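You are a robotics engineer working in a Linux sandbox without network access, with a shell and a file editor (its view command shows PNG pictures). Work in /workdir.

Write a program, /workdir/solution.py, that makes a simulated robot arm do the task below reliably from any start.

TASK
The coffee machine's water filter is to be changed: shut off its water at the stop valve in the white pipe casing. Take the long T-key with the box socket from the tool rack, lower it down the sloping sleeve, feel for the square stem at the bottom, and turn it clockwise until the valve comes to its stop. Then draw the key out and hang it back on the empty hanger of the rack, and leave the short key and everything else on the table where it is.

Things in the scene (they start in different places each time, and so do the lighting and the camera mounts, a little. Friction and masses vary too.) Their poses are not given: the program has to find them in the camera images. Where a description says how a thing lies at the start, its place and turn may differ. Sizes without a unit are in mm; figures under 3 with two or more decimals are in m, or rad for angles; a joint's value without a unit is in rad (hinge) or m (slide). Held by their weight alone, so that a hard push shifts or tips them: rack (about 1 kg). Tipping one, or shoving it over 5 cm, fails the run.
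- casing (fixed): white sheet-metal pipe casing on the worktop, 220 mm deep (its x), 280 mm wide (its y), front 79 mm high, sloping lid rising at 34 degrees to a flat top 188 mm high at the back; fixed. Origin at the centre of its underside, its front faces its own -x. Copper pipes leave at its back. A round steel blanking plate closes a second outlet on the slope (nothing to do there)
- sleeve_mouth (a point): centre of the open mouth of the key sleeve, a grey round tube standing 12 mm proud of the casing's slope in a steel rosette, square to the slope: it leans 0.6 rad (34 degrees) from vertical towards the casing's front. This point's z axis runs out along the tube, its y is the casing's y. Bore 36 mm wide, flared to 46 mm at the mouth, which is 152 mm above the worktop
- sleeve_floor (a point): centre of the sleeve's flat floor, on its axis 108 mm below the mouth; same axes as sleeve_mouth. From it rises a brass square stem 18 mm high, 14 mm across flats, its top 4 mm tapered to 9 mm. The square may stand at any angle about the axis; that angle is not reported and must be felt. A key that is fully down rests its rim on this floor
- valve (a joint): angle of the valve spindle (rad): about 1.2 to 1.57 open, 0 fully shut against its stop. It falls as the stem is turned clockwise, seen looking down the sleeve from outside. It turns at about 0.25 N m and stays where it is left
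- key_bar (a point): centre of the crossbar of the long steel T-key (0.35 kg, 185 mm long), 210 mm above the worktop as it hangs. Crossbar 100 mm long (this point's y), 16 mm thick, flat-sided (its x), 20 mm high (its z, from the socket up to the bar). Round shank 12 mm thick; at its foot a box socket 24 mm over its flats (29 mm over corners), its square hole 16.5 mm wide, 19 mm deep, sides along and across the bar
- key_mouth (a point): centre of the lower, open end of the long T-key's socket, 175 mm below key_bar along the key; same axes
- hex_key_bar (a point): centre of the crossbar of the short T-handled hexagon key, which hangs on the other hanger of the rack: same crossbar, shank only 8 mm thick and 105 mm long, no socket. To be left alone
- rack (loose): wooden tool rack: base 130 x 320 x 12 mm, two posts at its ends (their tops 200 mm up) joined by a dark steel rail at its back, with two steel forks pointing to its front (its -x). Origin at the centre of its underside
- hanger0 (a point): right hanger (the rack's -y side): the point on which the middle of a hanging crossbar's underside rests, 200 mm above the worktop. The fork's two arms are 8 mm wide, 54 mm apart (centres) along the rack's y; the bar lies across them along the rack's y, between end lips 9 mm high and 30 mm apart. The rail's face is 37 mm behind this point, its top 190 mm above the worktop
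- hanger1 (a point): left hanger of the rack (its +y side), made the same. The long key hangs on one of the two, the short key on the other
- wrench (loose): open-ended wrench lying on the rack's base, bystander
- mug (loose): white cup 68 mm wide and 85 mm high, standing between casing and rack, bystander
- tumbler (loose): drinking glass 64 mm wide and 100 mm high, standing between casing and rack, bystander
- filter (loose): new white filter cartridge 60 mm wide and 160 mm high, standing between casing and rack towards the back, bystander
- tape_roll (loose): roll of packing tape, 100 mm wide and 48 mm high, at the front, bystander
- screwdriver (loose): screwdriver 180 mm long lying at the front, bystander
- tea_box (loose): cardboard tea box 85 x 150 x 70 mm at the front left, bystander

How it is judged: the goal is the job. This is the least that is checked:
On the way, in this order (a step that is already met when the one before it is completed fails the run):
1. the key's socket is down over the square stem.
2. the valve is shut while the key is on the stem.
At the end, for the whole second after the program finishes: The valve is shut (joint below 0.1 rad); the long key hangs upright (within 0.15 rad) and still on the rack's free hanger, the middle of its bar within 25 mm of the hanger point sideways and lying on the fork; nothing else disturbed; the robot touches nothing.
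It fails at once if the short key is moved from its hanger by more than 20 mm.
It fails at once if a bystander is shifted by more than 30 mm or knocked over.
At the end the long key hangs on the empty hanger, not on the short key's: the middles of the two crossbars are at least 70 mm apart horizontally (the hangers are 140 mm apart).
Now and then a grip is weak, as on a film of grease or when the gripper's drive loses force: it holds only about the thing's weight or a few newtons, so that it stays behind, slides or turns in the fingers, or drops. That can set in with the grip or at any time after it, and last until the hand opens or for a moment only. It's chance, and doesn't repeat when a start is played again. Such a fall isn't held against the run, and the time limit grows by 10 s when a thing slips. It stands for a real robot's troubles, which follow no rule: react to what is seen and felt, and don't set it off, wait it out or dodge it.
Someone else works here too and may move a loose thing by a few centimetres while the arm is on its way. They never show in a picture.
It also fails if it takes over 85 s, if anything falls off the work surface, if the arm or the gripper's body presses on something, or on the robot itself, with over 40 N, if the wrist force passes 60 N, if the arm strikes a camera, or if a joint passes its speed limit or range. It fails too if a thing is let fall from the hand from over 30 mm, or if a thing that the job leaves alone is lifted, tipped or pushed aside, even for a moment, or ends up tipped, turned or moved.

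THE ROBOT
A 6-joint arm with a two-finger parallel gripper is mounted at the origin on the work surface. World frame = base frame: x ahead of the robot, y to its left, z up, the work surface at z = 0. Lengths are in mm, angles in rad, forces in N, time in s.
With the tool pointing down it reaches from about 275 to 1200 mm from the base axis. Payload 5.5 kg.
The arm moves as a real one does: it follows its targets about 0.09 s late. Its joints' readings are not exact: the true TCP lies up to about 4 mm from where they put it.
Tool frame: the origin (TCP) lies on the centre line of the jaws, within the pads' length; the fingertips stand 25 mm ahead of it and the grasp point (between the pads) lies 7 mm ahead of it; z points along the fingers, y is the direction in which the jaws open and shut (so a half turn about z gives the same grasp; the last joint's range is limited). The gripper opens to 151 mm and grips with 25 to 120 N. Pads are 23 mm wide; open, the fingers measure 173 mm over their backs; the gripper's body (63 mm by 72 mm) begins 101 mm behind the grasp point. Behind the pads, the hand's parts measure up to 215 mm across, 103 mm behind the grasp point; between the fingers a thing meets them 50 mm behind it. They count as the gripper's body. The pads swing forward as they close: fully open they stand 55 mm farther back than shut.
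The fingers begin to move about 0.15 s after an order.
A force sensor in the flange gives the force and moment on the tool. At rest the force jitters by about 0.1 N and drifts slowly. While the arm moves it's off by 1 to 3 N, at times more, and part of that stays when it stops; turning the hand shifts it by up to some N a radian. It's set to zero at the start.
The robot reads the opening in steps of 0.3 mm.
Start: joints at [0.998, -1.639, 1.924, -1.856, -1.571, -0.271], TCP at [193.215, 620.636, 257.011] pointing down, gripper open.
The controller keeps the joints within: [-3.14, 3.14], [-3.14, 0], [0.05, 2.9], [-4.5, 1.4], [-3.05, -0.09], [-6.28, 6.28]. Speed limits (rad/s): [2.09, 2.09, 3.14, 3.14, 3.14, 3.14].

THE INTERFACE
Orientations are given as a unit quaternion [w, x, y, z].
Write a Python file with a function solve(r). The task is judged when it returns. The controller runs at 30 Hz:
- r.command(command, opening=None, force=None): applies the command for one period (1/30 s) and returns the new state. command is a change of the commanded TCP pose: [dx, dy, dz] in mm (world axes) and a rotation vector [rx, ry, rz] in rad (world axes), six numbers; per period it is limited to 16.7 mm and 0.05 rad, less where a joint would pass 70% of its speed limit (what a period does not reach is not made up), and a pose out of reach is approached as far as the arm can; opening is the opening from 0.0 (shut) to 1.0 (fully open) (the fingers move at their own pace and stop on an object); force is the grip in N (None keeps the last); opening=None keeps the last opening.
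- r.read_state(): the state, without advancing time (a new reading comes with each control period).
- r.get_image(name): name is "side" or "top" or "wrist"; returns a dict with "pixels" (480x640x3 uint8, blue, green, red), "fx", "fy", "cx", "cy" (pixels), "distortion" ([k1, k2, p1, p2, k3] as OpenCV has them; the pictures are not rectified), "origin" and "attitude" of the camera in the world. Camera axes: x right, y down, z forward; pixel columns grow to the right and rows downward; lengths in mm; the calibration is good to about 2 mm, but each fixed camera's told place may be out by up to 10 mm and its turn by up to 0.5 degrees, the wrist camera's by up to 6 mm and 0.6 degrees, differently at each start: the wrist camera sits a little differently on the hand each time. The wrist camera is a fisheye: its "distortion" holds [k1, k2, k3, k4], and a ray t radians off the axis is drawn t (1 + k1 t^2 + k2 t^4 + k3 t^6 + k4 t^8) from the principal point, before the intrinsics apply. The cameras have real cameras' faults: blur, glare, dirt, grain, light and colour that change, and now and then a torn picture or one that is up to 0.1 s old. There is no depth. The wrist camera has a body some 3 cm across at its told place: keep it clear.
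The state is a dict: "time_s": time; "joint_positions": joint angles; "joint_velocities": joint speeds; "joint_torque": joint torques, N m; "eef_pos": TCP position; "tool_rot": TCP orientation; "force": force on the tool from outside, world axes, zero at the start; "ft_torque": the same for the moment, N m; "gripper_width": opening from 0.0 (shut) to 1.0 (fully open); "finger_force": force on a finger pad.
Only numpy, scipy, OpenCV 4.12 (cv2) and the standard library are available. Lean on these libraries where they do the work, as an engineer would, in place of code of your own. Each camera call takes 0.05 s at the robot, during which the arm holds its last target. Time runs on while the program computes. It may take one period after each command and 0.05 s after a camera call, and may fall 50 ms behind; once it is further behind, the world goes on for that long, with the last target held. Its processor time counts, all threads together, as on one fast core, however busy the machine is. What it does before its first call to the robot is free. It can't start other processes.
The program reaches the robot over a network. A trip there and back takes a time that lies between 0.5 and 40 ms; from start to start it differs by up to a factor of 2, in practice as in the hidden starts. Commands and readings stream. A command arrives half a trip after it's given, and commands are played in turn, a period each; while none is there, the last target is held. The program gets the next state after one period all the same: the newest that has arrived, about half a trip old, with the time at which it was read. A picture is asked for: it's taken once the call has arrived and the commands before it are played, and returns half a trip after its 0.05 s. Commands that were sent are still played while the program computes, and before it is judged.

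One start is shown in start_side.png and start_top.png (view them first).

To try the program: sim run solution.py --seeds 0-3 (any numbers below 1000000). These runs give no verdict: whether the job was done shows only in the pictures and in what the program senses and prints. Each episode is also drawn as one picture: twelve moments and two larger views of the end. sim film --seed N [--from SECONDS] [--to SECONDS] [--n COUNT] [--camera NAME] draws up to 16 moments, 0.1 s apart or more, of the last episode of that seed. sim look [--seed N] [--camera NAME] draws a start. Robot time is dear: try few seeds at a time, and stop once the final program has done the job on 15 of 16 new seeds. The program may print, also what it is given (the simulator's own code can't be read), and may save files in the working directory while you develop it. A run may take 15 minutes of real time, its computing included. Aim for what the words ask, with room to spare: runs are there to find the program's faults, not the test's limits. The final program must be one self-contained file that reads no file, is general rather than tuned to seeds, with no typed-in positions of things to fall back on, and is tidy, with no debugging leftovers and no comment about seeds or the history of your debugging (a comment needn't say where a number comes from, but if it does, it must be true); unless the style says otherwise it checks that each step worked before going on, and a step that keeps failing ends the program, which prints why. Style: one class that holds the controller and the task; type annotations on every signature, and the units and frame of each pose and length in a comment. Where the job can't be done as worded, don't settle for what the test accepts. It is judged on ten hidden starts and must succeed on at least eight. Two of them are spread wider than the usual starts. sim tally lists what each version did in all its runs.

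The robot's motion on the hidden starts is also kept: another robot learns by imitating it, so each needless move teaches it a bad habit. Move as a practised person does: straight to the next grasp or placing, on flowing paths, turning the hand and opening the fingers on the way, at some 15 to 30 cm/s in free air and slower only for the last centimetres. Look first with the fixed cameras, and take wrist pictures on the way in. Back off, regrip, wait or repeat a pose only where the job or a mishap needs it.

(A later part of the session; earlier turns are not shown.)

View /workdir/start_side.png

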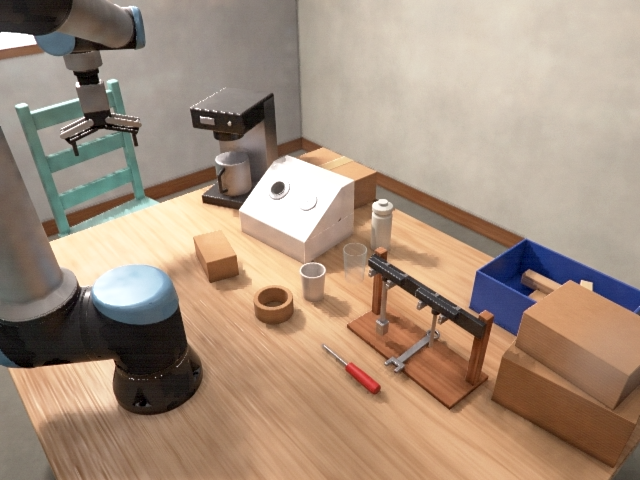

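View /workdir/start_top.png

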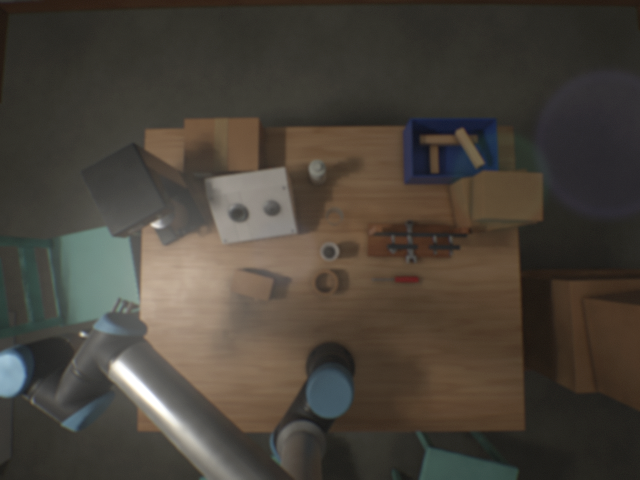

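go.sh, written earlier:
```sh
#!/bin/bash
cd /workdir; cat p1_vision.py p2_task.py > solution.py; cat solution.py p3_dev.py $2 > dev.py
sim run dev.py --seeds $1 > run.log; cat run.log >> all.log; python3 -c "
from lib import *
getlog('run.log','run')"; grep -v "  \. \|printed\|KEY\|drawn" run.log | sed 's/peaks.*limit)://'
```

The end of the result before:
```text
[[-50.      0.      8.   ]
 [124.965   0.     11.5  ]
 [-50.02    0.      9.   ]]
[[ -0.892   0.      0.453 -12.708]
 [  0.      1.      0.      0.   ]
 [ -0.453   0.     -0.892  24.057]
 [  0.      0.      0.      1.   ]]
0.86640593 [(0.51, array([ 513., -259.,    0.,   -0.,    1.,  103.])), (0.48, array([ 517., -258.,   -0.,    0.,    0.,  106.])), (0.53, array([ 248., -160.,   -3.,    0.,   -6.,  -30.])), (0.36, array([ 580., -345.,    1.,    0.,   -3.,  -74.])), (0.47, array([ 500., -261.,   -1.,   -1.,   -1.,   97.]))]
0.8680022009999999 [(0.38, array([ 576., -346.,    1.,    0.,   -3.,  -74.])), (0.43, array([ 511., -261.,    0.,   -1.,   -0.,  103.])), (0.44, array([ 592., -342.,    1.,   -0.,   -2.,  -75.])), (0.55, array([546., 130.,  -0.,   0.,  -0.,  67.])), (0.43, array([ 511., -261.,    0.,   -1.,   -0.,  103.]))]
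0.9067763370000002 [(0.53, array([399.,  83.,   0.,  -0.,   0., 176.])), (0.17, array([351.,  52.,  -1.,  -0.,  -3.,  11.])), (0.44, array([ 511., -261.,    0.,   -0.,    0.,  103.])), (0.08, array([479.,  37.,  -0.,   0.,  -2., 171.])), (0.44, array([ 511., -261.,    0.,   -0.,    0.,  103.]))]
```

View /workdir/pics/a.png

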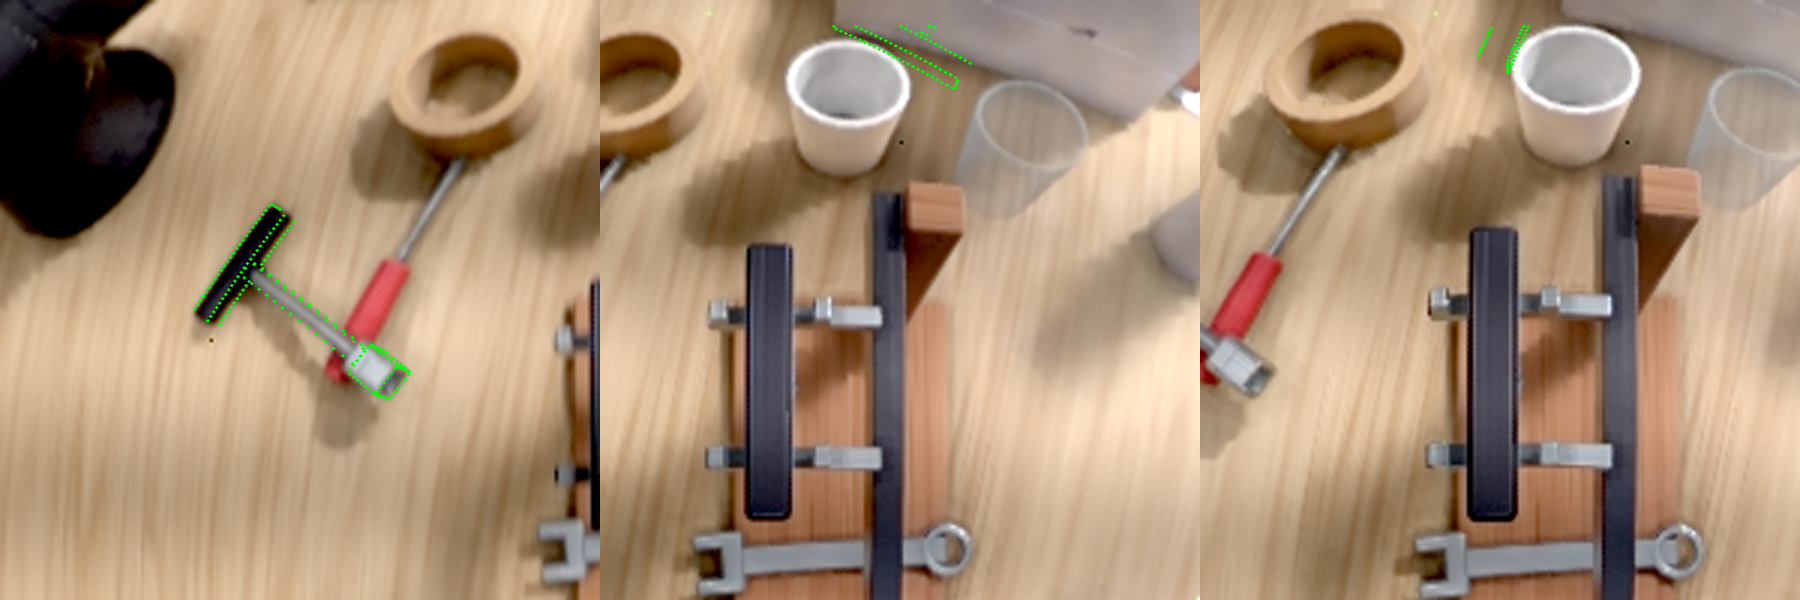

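```bash
cd /workdir && cat p1_vision.py
```

```bash
cd /workdir && sed -n 1,420p p2_task.py
```

```bash
cd /workdir && sed -n '421,$p' p2_task.py
```

```bash
cd /workdir && cat go.sh p3_dev.py inj_*.py t10.py an.py dv.py; sim tally
```

```text
"""Shut the coffee machine's stop valve with the long T-key and hang the key back.

Units are mm, rad, N, N m and s. A pose is a 4x4 matrix that takes a thing's own
frame to the world (the robot's base frame), unless a comment says otherwise.
Things are found by fitting edge models to the pictures; contacts are felt.
"""
from collections import deque
from collections.abc import Callable, Sequence
from contextlib import suppress
from itertools import product
from types import SimpleNamespace as Record
from typing import Any

import cv2
import numpy as np
from scipy.signal import find_peaks
from scipy.spatial.transform import Rotation

Array = np.ndarray
Span = tuple[float, float]

# Casing frame, mm.
SLOPE = 0.6  # rad, the lid's rise and the sleeve's lean
MOUTH = np.array([-24.5, 50.0, 152.0])  # centre of the sleeve's mouth
PLATE_Y = -70.0  # centre of the blanking plate
SLEEVE_DEPTH = 108.0
# Rack frame, mm: centres of the crossbars as they hang on hanger 0 and hanger 1.
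HANGING = np.array([[-33.0, -70.0, 210.0], [-33.0, 70.0, 210.0]])
KEY_LENGTH = 175.0  # mm from the crossbar's centre to the socket's rim
# Tool frame, mm: strokes of the fully open hand's outline as the wrist camera sees it (+y side).
HAND_OUTLINE = np.array([
    [(12.2, 75.2, -34.0), (-10.7, 75.4, -33.9)], [(-10.6, 75.6, -33.9), (-10.7, 75.7, -41.4)],
    [(11.7, 76.6, -34.1), (12.2, 83.1, -34.1)], [(12.2, 84.1, -37.8), (12.1, 84.4, -67.0)],
    [(13.2, 85.4, -72.2), (13.0, 46.3, -84.5)], [(13.0, 46.3, -84.5), (13.8, 14.8, -96.0)],
    [(9.7, 8.3, -100.7), (6.7, 8.7, -99.6)], [(14.4, 8.0, -107.8), (14.6, 0.0, -107.5)],
])


# ---------------------------------------------------------------- poses

def pose(position: Sequence[float] = (0, 0, 0), turn: Sequence[float] = (0, 0, 0)) -> Array:
    """Pose from a position (mm) and a rotation vector (rad)."""
    result = np.eye(4)
    result[:3, :3] = cv2.Rodrigues(np.asarray(turn, float))[0]
    result[:3, 3] = position
    return result


def told_pose(position: Array, quaternion: Array) -> Array:
    """Pose from a position (mm) and a quaternion [w, x, y, z]."""
    return pose(position, Rotation.from_quat(quaternion, scalar_first=True).as_rotvec())


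def apply(frame: Array, points: Array) -> Array:
    """Points (mm) given in a frame, expressed in that frame's parent."""
    return points @ frame[:3, :3].T + frame[:3, 3]


def turn_between(start: Array, end: Array) -> Array:
    """Rotation vector (rad, world axes) that turns one pose into another."""
    return Rotation.from_matrix(end[:3, :3] @ start[:3, :3].T).as_rotvec()


def advanced(frame: Array, shift: Array, turn: Array) -> Array:
    """A pose shifted (mm) and turned about its own origin (rad), both in world axes."""
    result = pose(turn=turn) @ frame
    result[:3, 3] = frame[:3, 3] + shift
    return result


def apart(one: Array, other: Array) -> float:
    """Horizontal distance (mm) between two poses."""
    return float(np.linalg.norm(one[:2, 3] - other[:2, 3]))


def yaw_of(frame: Array) -> float:
    """Heading (rad) of an upright thing."""
    return float(np.arctan2(-frame[0, 1], frame[1, 1]))


def upright(frame: Array) -> Array:
    """The same place and heading, without any tilt."""
    return pose(frame[:3, 3], (0, 0, yaw_of(frame)))


# ---------------------------------------------------------------- edge models
# A model holds sample points on a thing's edges (mm, its own frame), each with the edge's
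# direction, the normals of the two faces that meet there and a weight, and the face planes
# of the convex solids that can hide them.

def stroke(start: Array, end: Array, faces: Array, weight: float, step: float) -> Array:
    """Rows [point, direction, two face normals, weight], about step mm apart along an edge."""
    length = np.linalg.norm(end - start)
    count = max(1, round(length / step))
    points = start + np.outer((np.arange(count) + 0.5) / count, end - start)
    return np.c_[points, np.tile(np.r_[(end - start) / length, np.ravel(faces), weight], (count, 1))]


def prism(outline: Array, heights: Span, frame: Array, weight: float, step: float) -> Record:
    """A convex anticlockwise outline (mm) drawn out along the z axis of a frame."""
    low, high = (apply(frame, np.c_[outline, np.full(len(outline), z)]) for z in heights)
    up = frame[:3, 2]
    sides = np.cross(np.roll(low, -1, axis=0) - low, up)
    sides /= np.linalg.norm(sides, axis=1, keepdims=True)
    rows = []
    for i in range(len(outline)):
        rows += [stroke(low[i - 1], low[i], [sides[i - 1], -up], weight, step),
                 stroke(high[i - 1], high[i], [sides[i - 1], up], weight, step),
                 stroke(low[i], high[i], [sides[i - 1], sides[i]], weight, step)]
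    normals = np.vstack([sides, up, -up])
    planes = np.c_[normals, -np.sum(normals * np.vstack([low, high[0], low[0]]), axis=1)]
    return Record(edges=np.vstack(rows), solids=np.resize(planes, (1, 8, 4)))


def box(x: Span, y: Span, z: Span, weight: float = 1.0, step: float = 10.0) -> Record:
    """A box between the given limits (mm)."""
    outline = np.array([(x[0], y[0]), (x[1], y[0]), (x[1], y[1]), (x[0], y[1])], float)
    return prism(outline, z, pose(), weight, step)


def ring(frame: Array, radius: float, weight: float) -> Record:
    """A circle (mm) about a frame's z axis, seen from above it."""
    angles = np.linspace(0, 2 * np.pi, 28, endpoint=False)
    out = np.c_[np.cos(angles), np.sin(angles), 0 * angles] @ frame[:3, :3].T
    up = frame[:3, 2]
    edges = np.c_[frame[:3, 3] + radius * out, np.cross(up, out),
                  np.tile(np.r_[up, -up, weight], (len(out), 1))]
    return Record(edges=edges, solids=np.empty((0, 8, 4)))


def joined(*models: Record) -> Record:
    """Several models in the same frame as one."""
    return Record(edges=np.vstack([m.edges for m in models]),
                  solids=np.vstack([m.solids for m in models]))


def placed(model: Record, frame: Array, weight: float = 1.0) -> Record:
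    """A model expressed in its frame's parent; with weight 0 it only hides things."""
    vectors = (model.edges[:, 3:12].reshape(-1, 3) @ frame[:3, :3].T).reshape(-1, 9)
    edges = np.c_[apply(frame, model.edges[:, :3]), vectors, model.edges[:, 12] * weight]
    return Record(edges=edges[edges[:, 12] > 0], solids=model.solids @ np.linalg.inv(frame))


def casing_model() -> Record:
    """The casing with its rosette, sleeve and blanking plate (casing frame)."""
    profile = np.array([(-110, 0), (110, 0), (110, 188), (49.3, 188), (-110, 79)])
    lid = pose(MOUTH, (0, -SLOPE, 0))
    return joined(prism(profile, (-140, 140), pose(turn=(np.pi / 2, 0, 0)), 1.0, 12.0),
                  ring(lid @ pose((0, 0, -11)), 35.0, 2.0), ring(lid, 24.5, 0.3),
                  ring(lid @ pose((0, PLATE_Y - MOUTH[1], -10)), 29.0, 1.0))


def rack_model() -> Record:
    """Base, rail, posts and forks (rack frame)."""
    parts = [box((-65, 65), (-160, 160), (0, 12), 0.7, 14), box((4, 16), (-155, 155), (160, 190))]
    parts += [box((17, 37), (y - 10, y + 10), (12, 200), 0.7, 12) for y in (-145, 145)]
    for y in (-97, -43, 43, 97):
        parts.append(box((-54, 6), (y - 4, y + 4), (192, 200), 0.6))
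    return joined(*parts)


def bar_model() -> Record:
    """A key's crossbar (key frame). Its end faces mirror the table, so only their top edges count."""
    bar = box((-7.7, 7.7), (-49.2, 49.2), (-10, 9.5), step=4)
    at_end = np.abs(bar.edges[:, 1]) > 49
    bar.edges[~at_end, 12] = 0.6
    bar.edges = bar.edges[~at_end | (bar.edges[:, 2] > 9)]
    return bar


def hand_model(opening: float) -> Record:
    """Generous bounds of the hand (tool frame) at an opening (mm), to tell what it hides."""
    parts = [box((-38, 38), (-48, 48), (-185, -92), step=200)]
    for side in (-1, 1):
        inner = opening / 2
        parts += [box((-14, 14), sorted(side * np.array([inner - 2, inner + 14])), (-20, 28), step=200),
                  box((-26, 26), sorted(side * np.array([inner - 9, inner + 36])), (-110, -12), step=200)]
    return joined(*parts)


def outline_model() -> Record:
    """The open hand's outline (tool frame)."""
    strokes = np.vstack([HAND_OUTLINE, HAND_OUTLINE * (1, -1, 1)])
    faces = np.array([(0, 0, -1), (0, 0, 1)])
    return Record(edges=np.vstack([stroke(a, b, faces, 1.0, 2.5) for a, b in strokes]),
                  solids=np.empty((0, 8, 4)))


CASING = casing_model()
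RACK = rack_model()
OUTLINE = outline_model()
# Key frame: origin at the crossbar's centre, y along the bar, z from the socket up to the bar.
BAR = bar_model()
SOCKET = box((-11.5, 11.5), (-11.5, 11.5), (-KEY_LENGTH, -148), step=4)
LONG_KEY = joined(BAR, box((-6, 6), (-6, 6), (-148, -10), 0.5), SOCKET)
# The key's pose in a frame on the worktop (z up) when it lies flat, and how far (mm, rad) that may be off.
LYING = pose((-50, 0, 8), (0, -np.pi / 2 - 0.02, 0))
LYING_KEY = placed(LONG_KEY, LYING)
LYING_SPREAD = (6, 6, 3, 0.03, 0.06, 0.06)
FULL_RACK = joined(RACK, *(placed(BAR, pose(centre), 0.5) for centre in HANGING))
NOTHING = placed(ring(pose(), 1.0, 1.0), pose(), 0.0)


# ---------------------------------------------------------------- pictures

def make_view(picture: dict[str, Any], blur: float) -> Record:
    """A picture prepared for edge finding (blur in pixels), with its camera's told pose."""
    pixels = picture["pixels"]
    floor = 4.0 + 0.25 * float(np.median(pixels[120:360:4, 160:480:4]))
    tone = cv2.LUT(pixels, np.log(np.arange(256) + floor).astype(np.float32))
    return Record(tone=cv2.GaussianBlur(tone, (0, 0), blur), field=None, screen=NOTHING,
                  camera=told_pose(picture["origin"], picture["attitude"]),
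                  focal=np.array([picture["fx"], picture["fy"]]),
                  centre=np.array([picture["cx"], picture["cy"]]),
                  distortion=np.asarray(picture["distortion"]))


def project(view: Record, points: Array) -> Array:
    """Pixels of world points (mm)."""
    local = (points - view.camera[:3, 3]) @ view.camera[:3, :3]
    matrix = np.array([[view.focal[0], 0, view.centre[0]], [0, view.focal[1], view.centre[1]], [0, 0, 1]])
    local[:, 2] = np.maximum(local[:, 2], 1.0)
    zero = np.zeros(3)
    if len(view.distortion) == 4:
        return cv2.fisheye.projectPoints(local[None], zero, zero, matrix, view.distortion)[0][0]
    return cv2.projectPoints(local, zero, zero, matrix, view.distortion)[0][:, 0]


def sample(view: Record, pixels: Array) -> Array:
    """Log tones (blue, green, red) at a two-dimensional array of pixels."""
    return cv2.remap(view.tone, pixels.astype(np.float32), None, cv2.INTER_LINEAR)


def hidden(solids: Array, eye: Array, points: Array) -> Array:
    """Which points (mm) lie behind one of the convex solids, seen from the eye."""
    planes = solids.reshape(-1, 4).astype(np.float32)
    at_eye = (planes[:, :3] @ eye + planes[:, 3] + 0.3).astype(np.float32)[:, None]
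    closing = planes[:, :3] @ (points - eye).T.astype(np.float32) + 1e-6
    crossing = (-at_eye / closing).reshape(len(solids), 8, len(points))
    enters = closing.reshape(crossing.shape) < 0
    first = np.where(enters, crossing, 0).max(axis=1)
    return (first < np.where(enters, 1, crossing).min(axis=1).clip(max=1)).any(axis=0)


def seen_edges(view: Record, model: Record, frame: Array) -> Array:
    """Rows [point, direction, weight] of a model's visible edges, in its own frame."""
    eye = apply(np.linalg.inv(frame), view.camera[:3, 3])
    edges = model.edges
    sight = eye - edges[:, :3]
    facing = (np.sum(sight * edges[:, 6:9], axis=1) > 0) * 1 + (np.sum(sight * edges[:, 9:12], axis=1) > 0)
    edges = np.c_[edges[:, :6], edges[:, 12] * np.where(facing == 1, 1.0, 0.3)][facing > 0]
    edges = edges[~hidden(np.vstack([model.solids, view.screen.solids @ frame]), eye, edges[:, :3])]
    if len(edges):
        pixels = project(view, apply(frame, edges[:, :3]))
        edges = edges[np.all((pixels > 8) & (pixels < (632, 472)), axis=1)]
    return edges


def draw_edges(view: Record, edges: Array, frame: Array) -> tuple[Array, Array, Array, Array]:
    """World points (mm), pixels, unit normals in the picture, and pixels per mm of world shift."""
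    points = apply(frame, edges[:, :3])
    pixels, *shifted = project(view, (points + np.eye(4, 3, -1)[:, None]).reshape(-1, 3)).reshape(4, -1, 2)
    gain = np.stack(shifted, axis=2) - pixels[:, :, None]
    along = np.einsum("nij,nj->ni", gain, edges[:, 3:6] @ frame[:3, :3].T)
    normals = along[:, ::-1] * (1, -1) / (np.linalg.norm(along, axis=1, keepdims=True) + 1e-9)
    return points, pixels, normals, gain


def edge_field(view: Record) -> Array:
    """Per pixel, the edge's strength (0 to 1) and twice its normal's angle, as a complex number."""
    if view.field is None:
        gx, gy = (cv2.Sobel(view.tone, cv2.CV_32F, dx, 1 - dx, scale=1 / 8) for dx in (1, 0))
        xx, yy, xy = (cv2.transform(a * b, np.ones((1, 3))) for a, b in ((gx, gx), (gy, gy), (gx, gy)))
        total = xx + yy + 0.004
        field = cv2.GaussianBlur(cv2.merge([(xx - yy) / total, 2 * xy / total]), (0, 0), 1.0)
        view.field = field.view(np.complex64)[:, :, 0]
    return view.field


def shift_scores(view: Record, model: Record, frame: Array, shifts: Array) -> Array:
    """How well (at most 1) the model's edges match, for each horizontal shift (mm, world)."""
    edges = seen_edges(view, model, frame)
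    if len(edges) < 6:
        return np.zeros(len(shifts))
    odds = np.cumsum(edges[:, 6])
    in_view = min(1.0, odds[-1] / (0.1 * model.edges[:, 12].sum()))
    edges = edges[np.searchsorted(odds, np.linspace(0, odds[-1], 141, endpoint=False))]
    _, pixels, normals, gain = draw_edges(view, edges, frame)
    steps = np.c_[shifts, np.ones(len(shifts))].astype(np.float32)
    u, v = (steps @ np.c_[gain[:, k, :2], pixels[:, k] + 0.5].T.astype(np.float32) for k in (0, 1))
    found = edge_field(view).take(v.astype(np.int32) * 640 + u.astype(np.int32), mode="clip")
    return in_view * (found @ ((normals @ (1, -1j)) ** 2).astype(np.complex64)).real / len(edges)


def search(view: Record, model: Record, frame: Array, reach: Span, step: float,
           turns: Array) -> list[tuple[float, Array]]:
    """Best score and pose for each turn (rad) of a pose, within reach (mm, world x and y); best first."""
    axes = [step * np.arange(-(r // step), r // step + 1) for r in reach]
    shifts = np.stack(np.meshgrid(*axes), axis=-1).reshape(-1, 2)
    best = []
    for turn in turns:
        turned = frame @ pose(turn=(0, 0, turn))
        scores = shift_scores(view, model, turned, shifts)
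        best.append((float(scores.max()), pose((*shifts[scores.argmax()], 0)) @ turned))
    return sorted(best, key=lambda item: -item[0])


def nearest_edges(view: Record, pixels: Array, normals: Array, reach: float) -> tuple[Array, Array]:
    """Offset (pixels, along the normal) and clarity (0 to 1) of the likeliest edge within reach."""
    offsets = np.arange(-np.ceil(reach) - 2, np.ceil(reach) + 2.1, 0.5)
    profile = 0.0
    for slide in (-1.2, 0.0, 1.2):
        spots = (pixels + slide * normals[:, ::-1] * (1, -1))[:, None] + offsets[:, None] * normals[:, None]
        profile = profile + sample(view, spots) / 3
    slope, offsets = np.linalg.norm(profile[:, 2:] - profile[:, :-2], axis=2), offsets[2:-2]
    left, middle, right = slope[:, :-2], slope[:, 1:-1], slope[:, 2:]
    merit = np.sqrt(middle) * np.exp(-(offsets / reach) ** 2) * ((middle >= left) & (middle > right))
    pick = np.arange(len(pixels)), merit.argmax(axis=1)
    left, middle, right = left[pick], middle[pick], right[pick]
    fine = 0.25 * (left - right) / np.minimum(left - 2 * middle + right, -1e-6)
    clarity = middle ** 2 / (middle ** 2 + 0.06 ** 2) * (merit[pick] > 0)
    return offsets[pick[1]] + fine.clip(-0.5, 0.5), clarity


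def fit(view: Record, model: Record, frame: Array, spread: Sequence[float],
        reaches: Sequence[float] = (5, 3, 2, 2)) -> tuple[float, Array]:
    """Pull a pose onto the picture's edges; gives the share of edges matched, and the pose.

    spread is how far it is expected to be off: mm along, then rad about its own axes.
    reaches are the search distances (pixels) of the successive rounds.
    """
    stiffness = np.diag(np.asarray(spread, float) ** -2)
    edges = seen_edges(view, model, frame)
    if len(edges) < 12:
        return 0.0, frame
    pivot = pose(edges[:, :3].mean(axis=0))
    change, result = np.zeros(6), frame
    for reach in reaches:
        _, pixels, normals, gain = draw_edges(view, edges, result)
        offsets, clarity = nearest_edges(view, pixels, normals, reach)
        by_shift = np.einsum("ni,nij->nj", normals, gain) @ result[:3, :3]
        jacobian = np.c_[by_shift, np.cross(edges[:, :3] - pivot[:3, 3], by_shift)]
        step, misses = np.zeros(6), offsets
        for scale in (reach, reach / 2, reach / 3):
            weights = edges[:, 6] * clarity / (1 + (misses / scale) ** 2) ** 2
            step = np.linalg.solve(jacobian.T * weights @ jacobian + stiffness,
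                                   jacobian.T @ (weights * offsets) - stiffness @ change)
            misses = offsets - jacobian @ step
        change += step
        result = frame @ pivot @ pose(change[:3], change[3:]) @ np.linalg.inv(pivot)
    return float(np.average(clarity * np.exp(-misses ** 2), weights=edges[:, 6])), result
```

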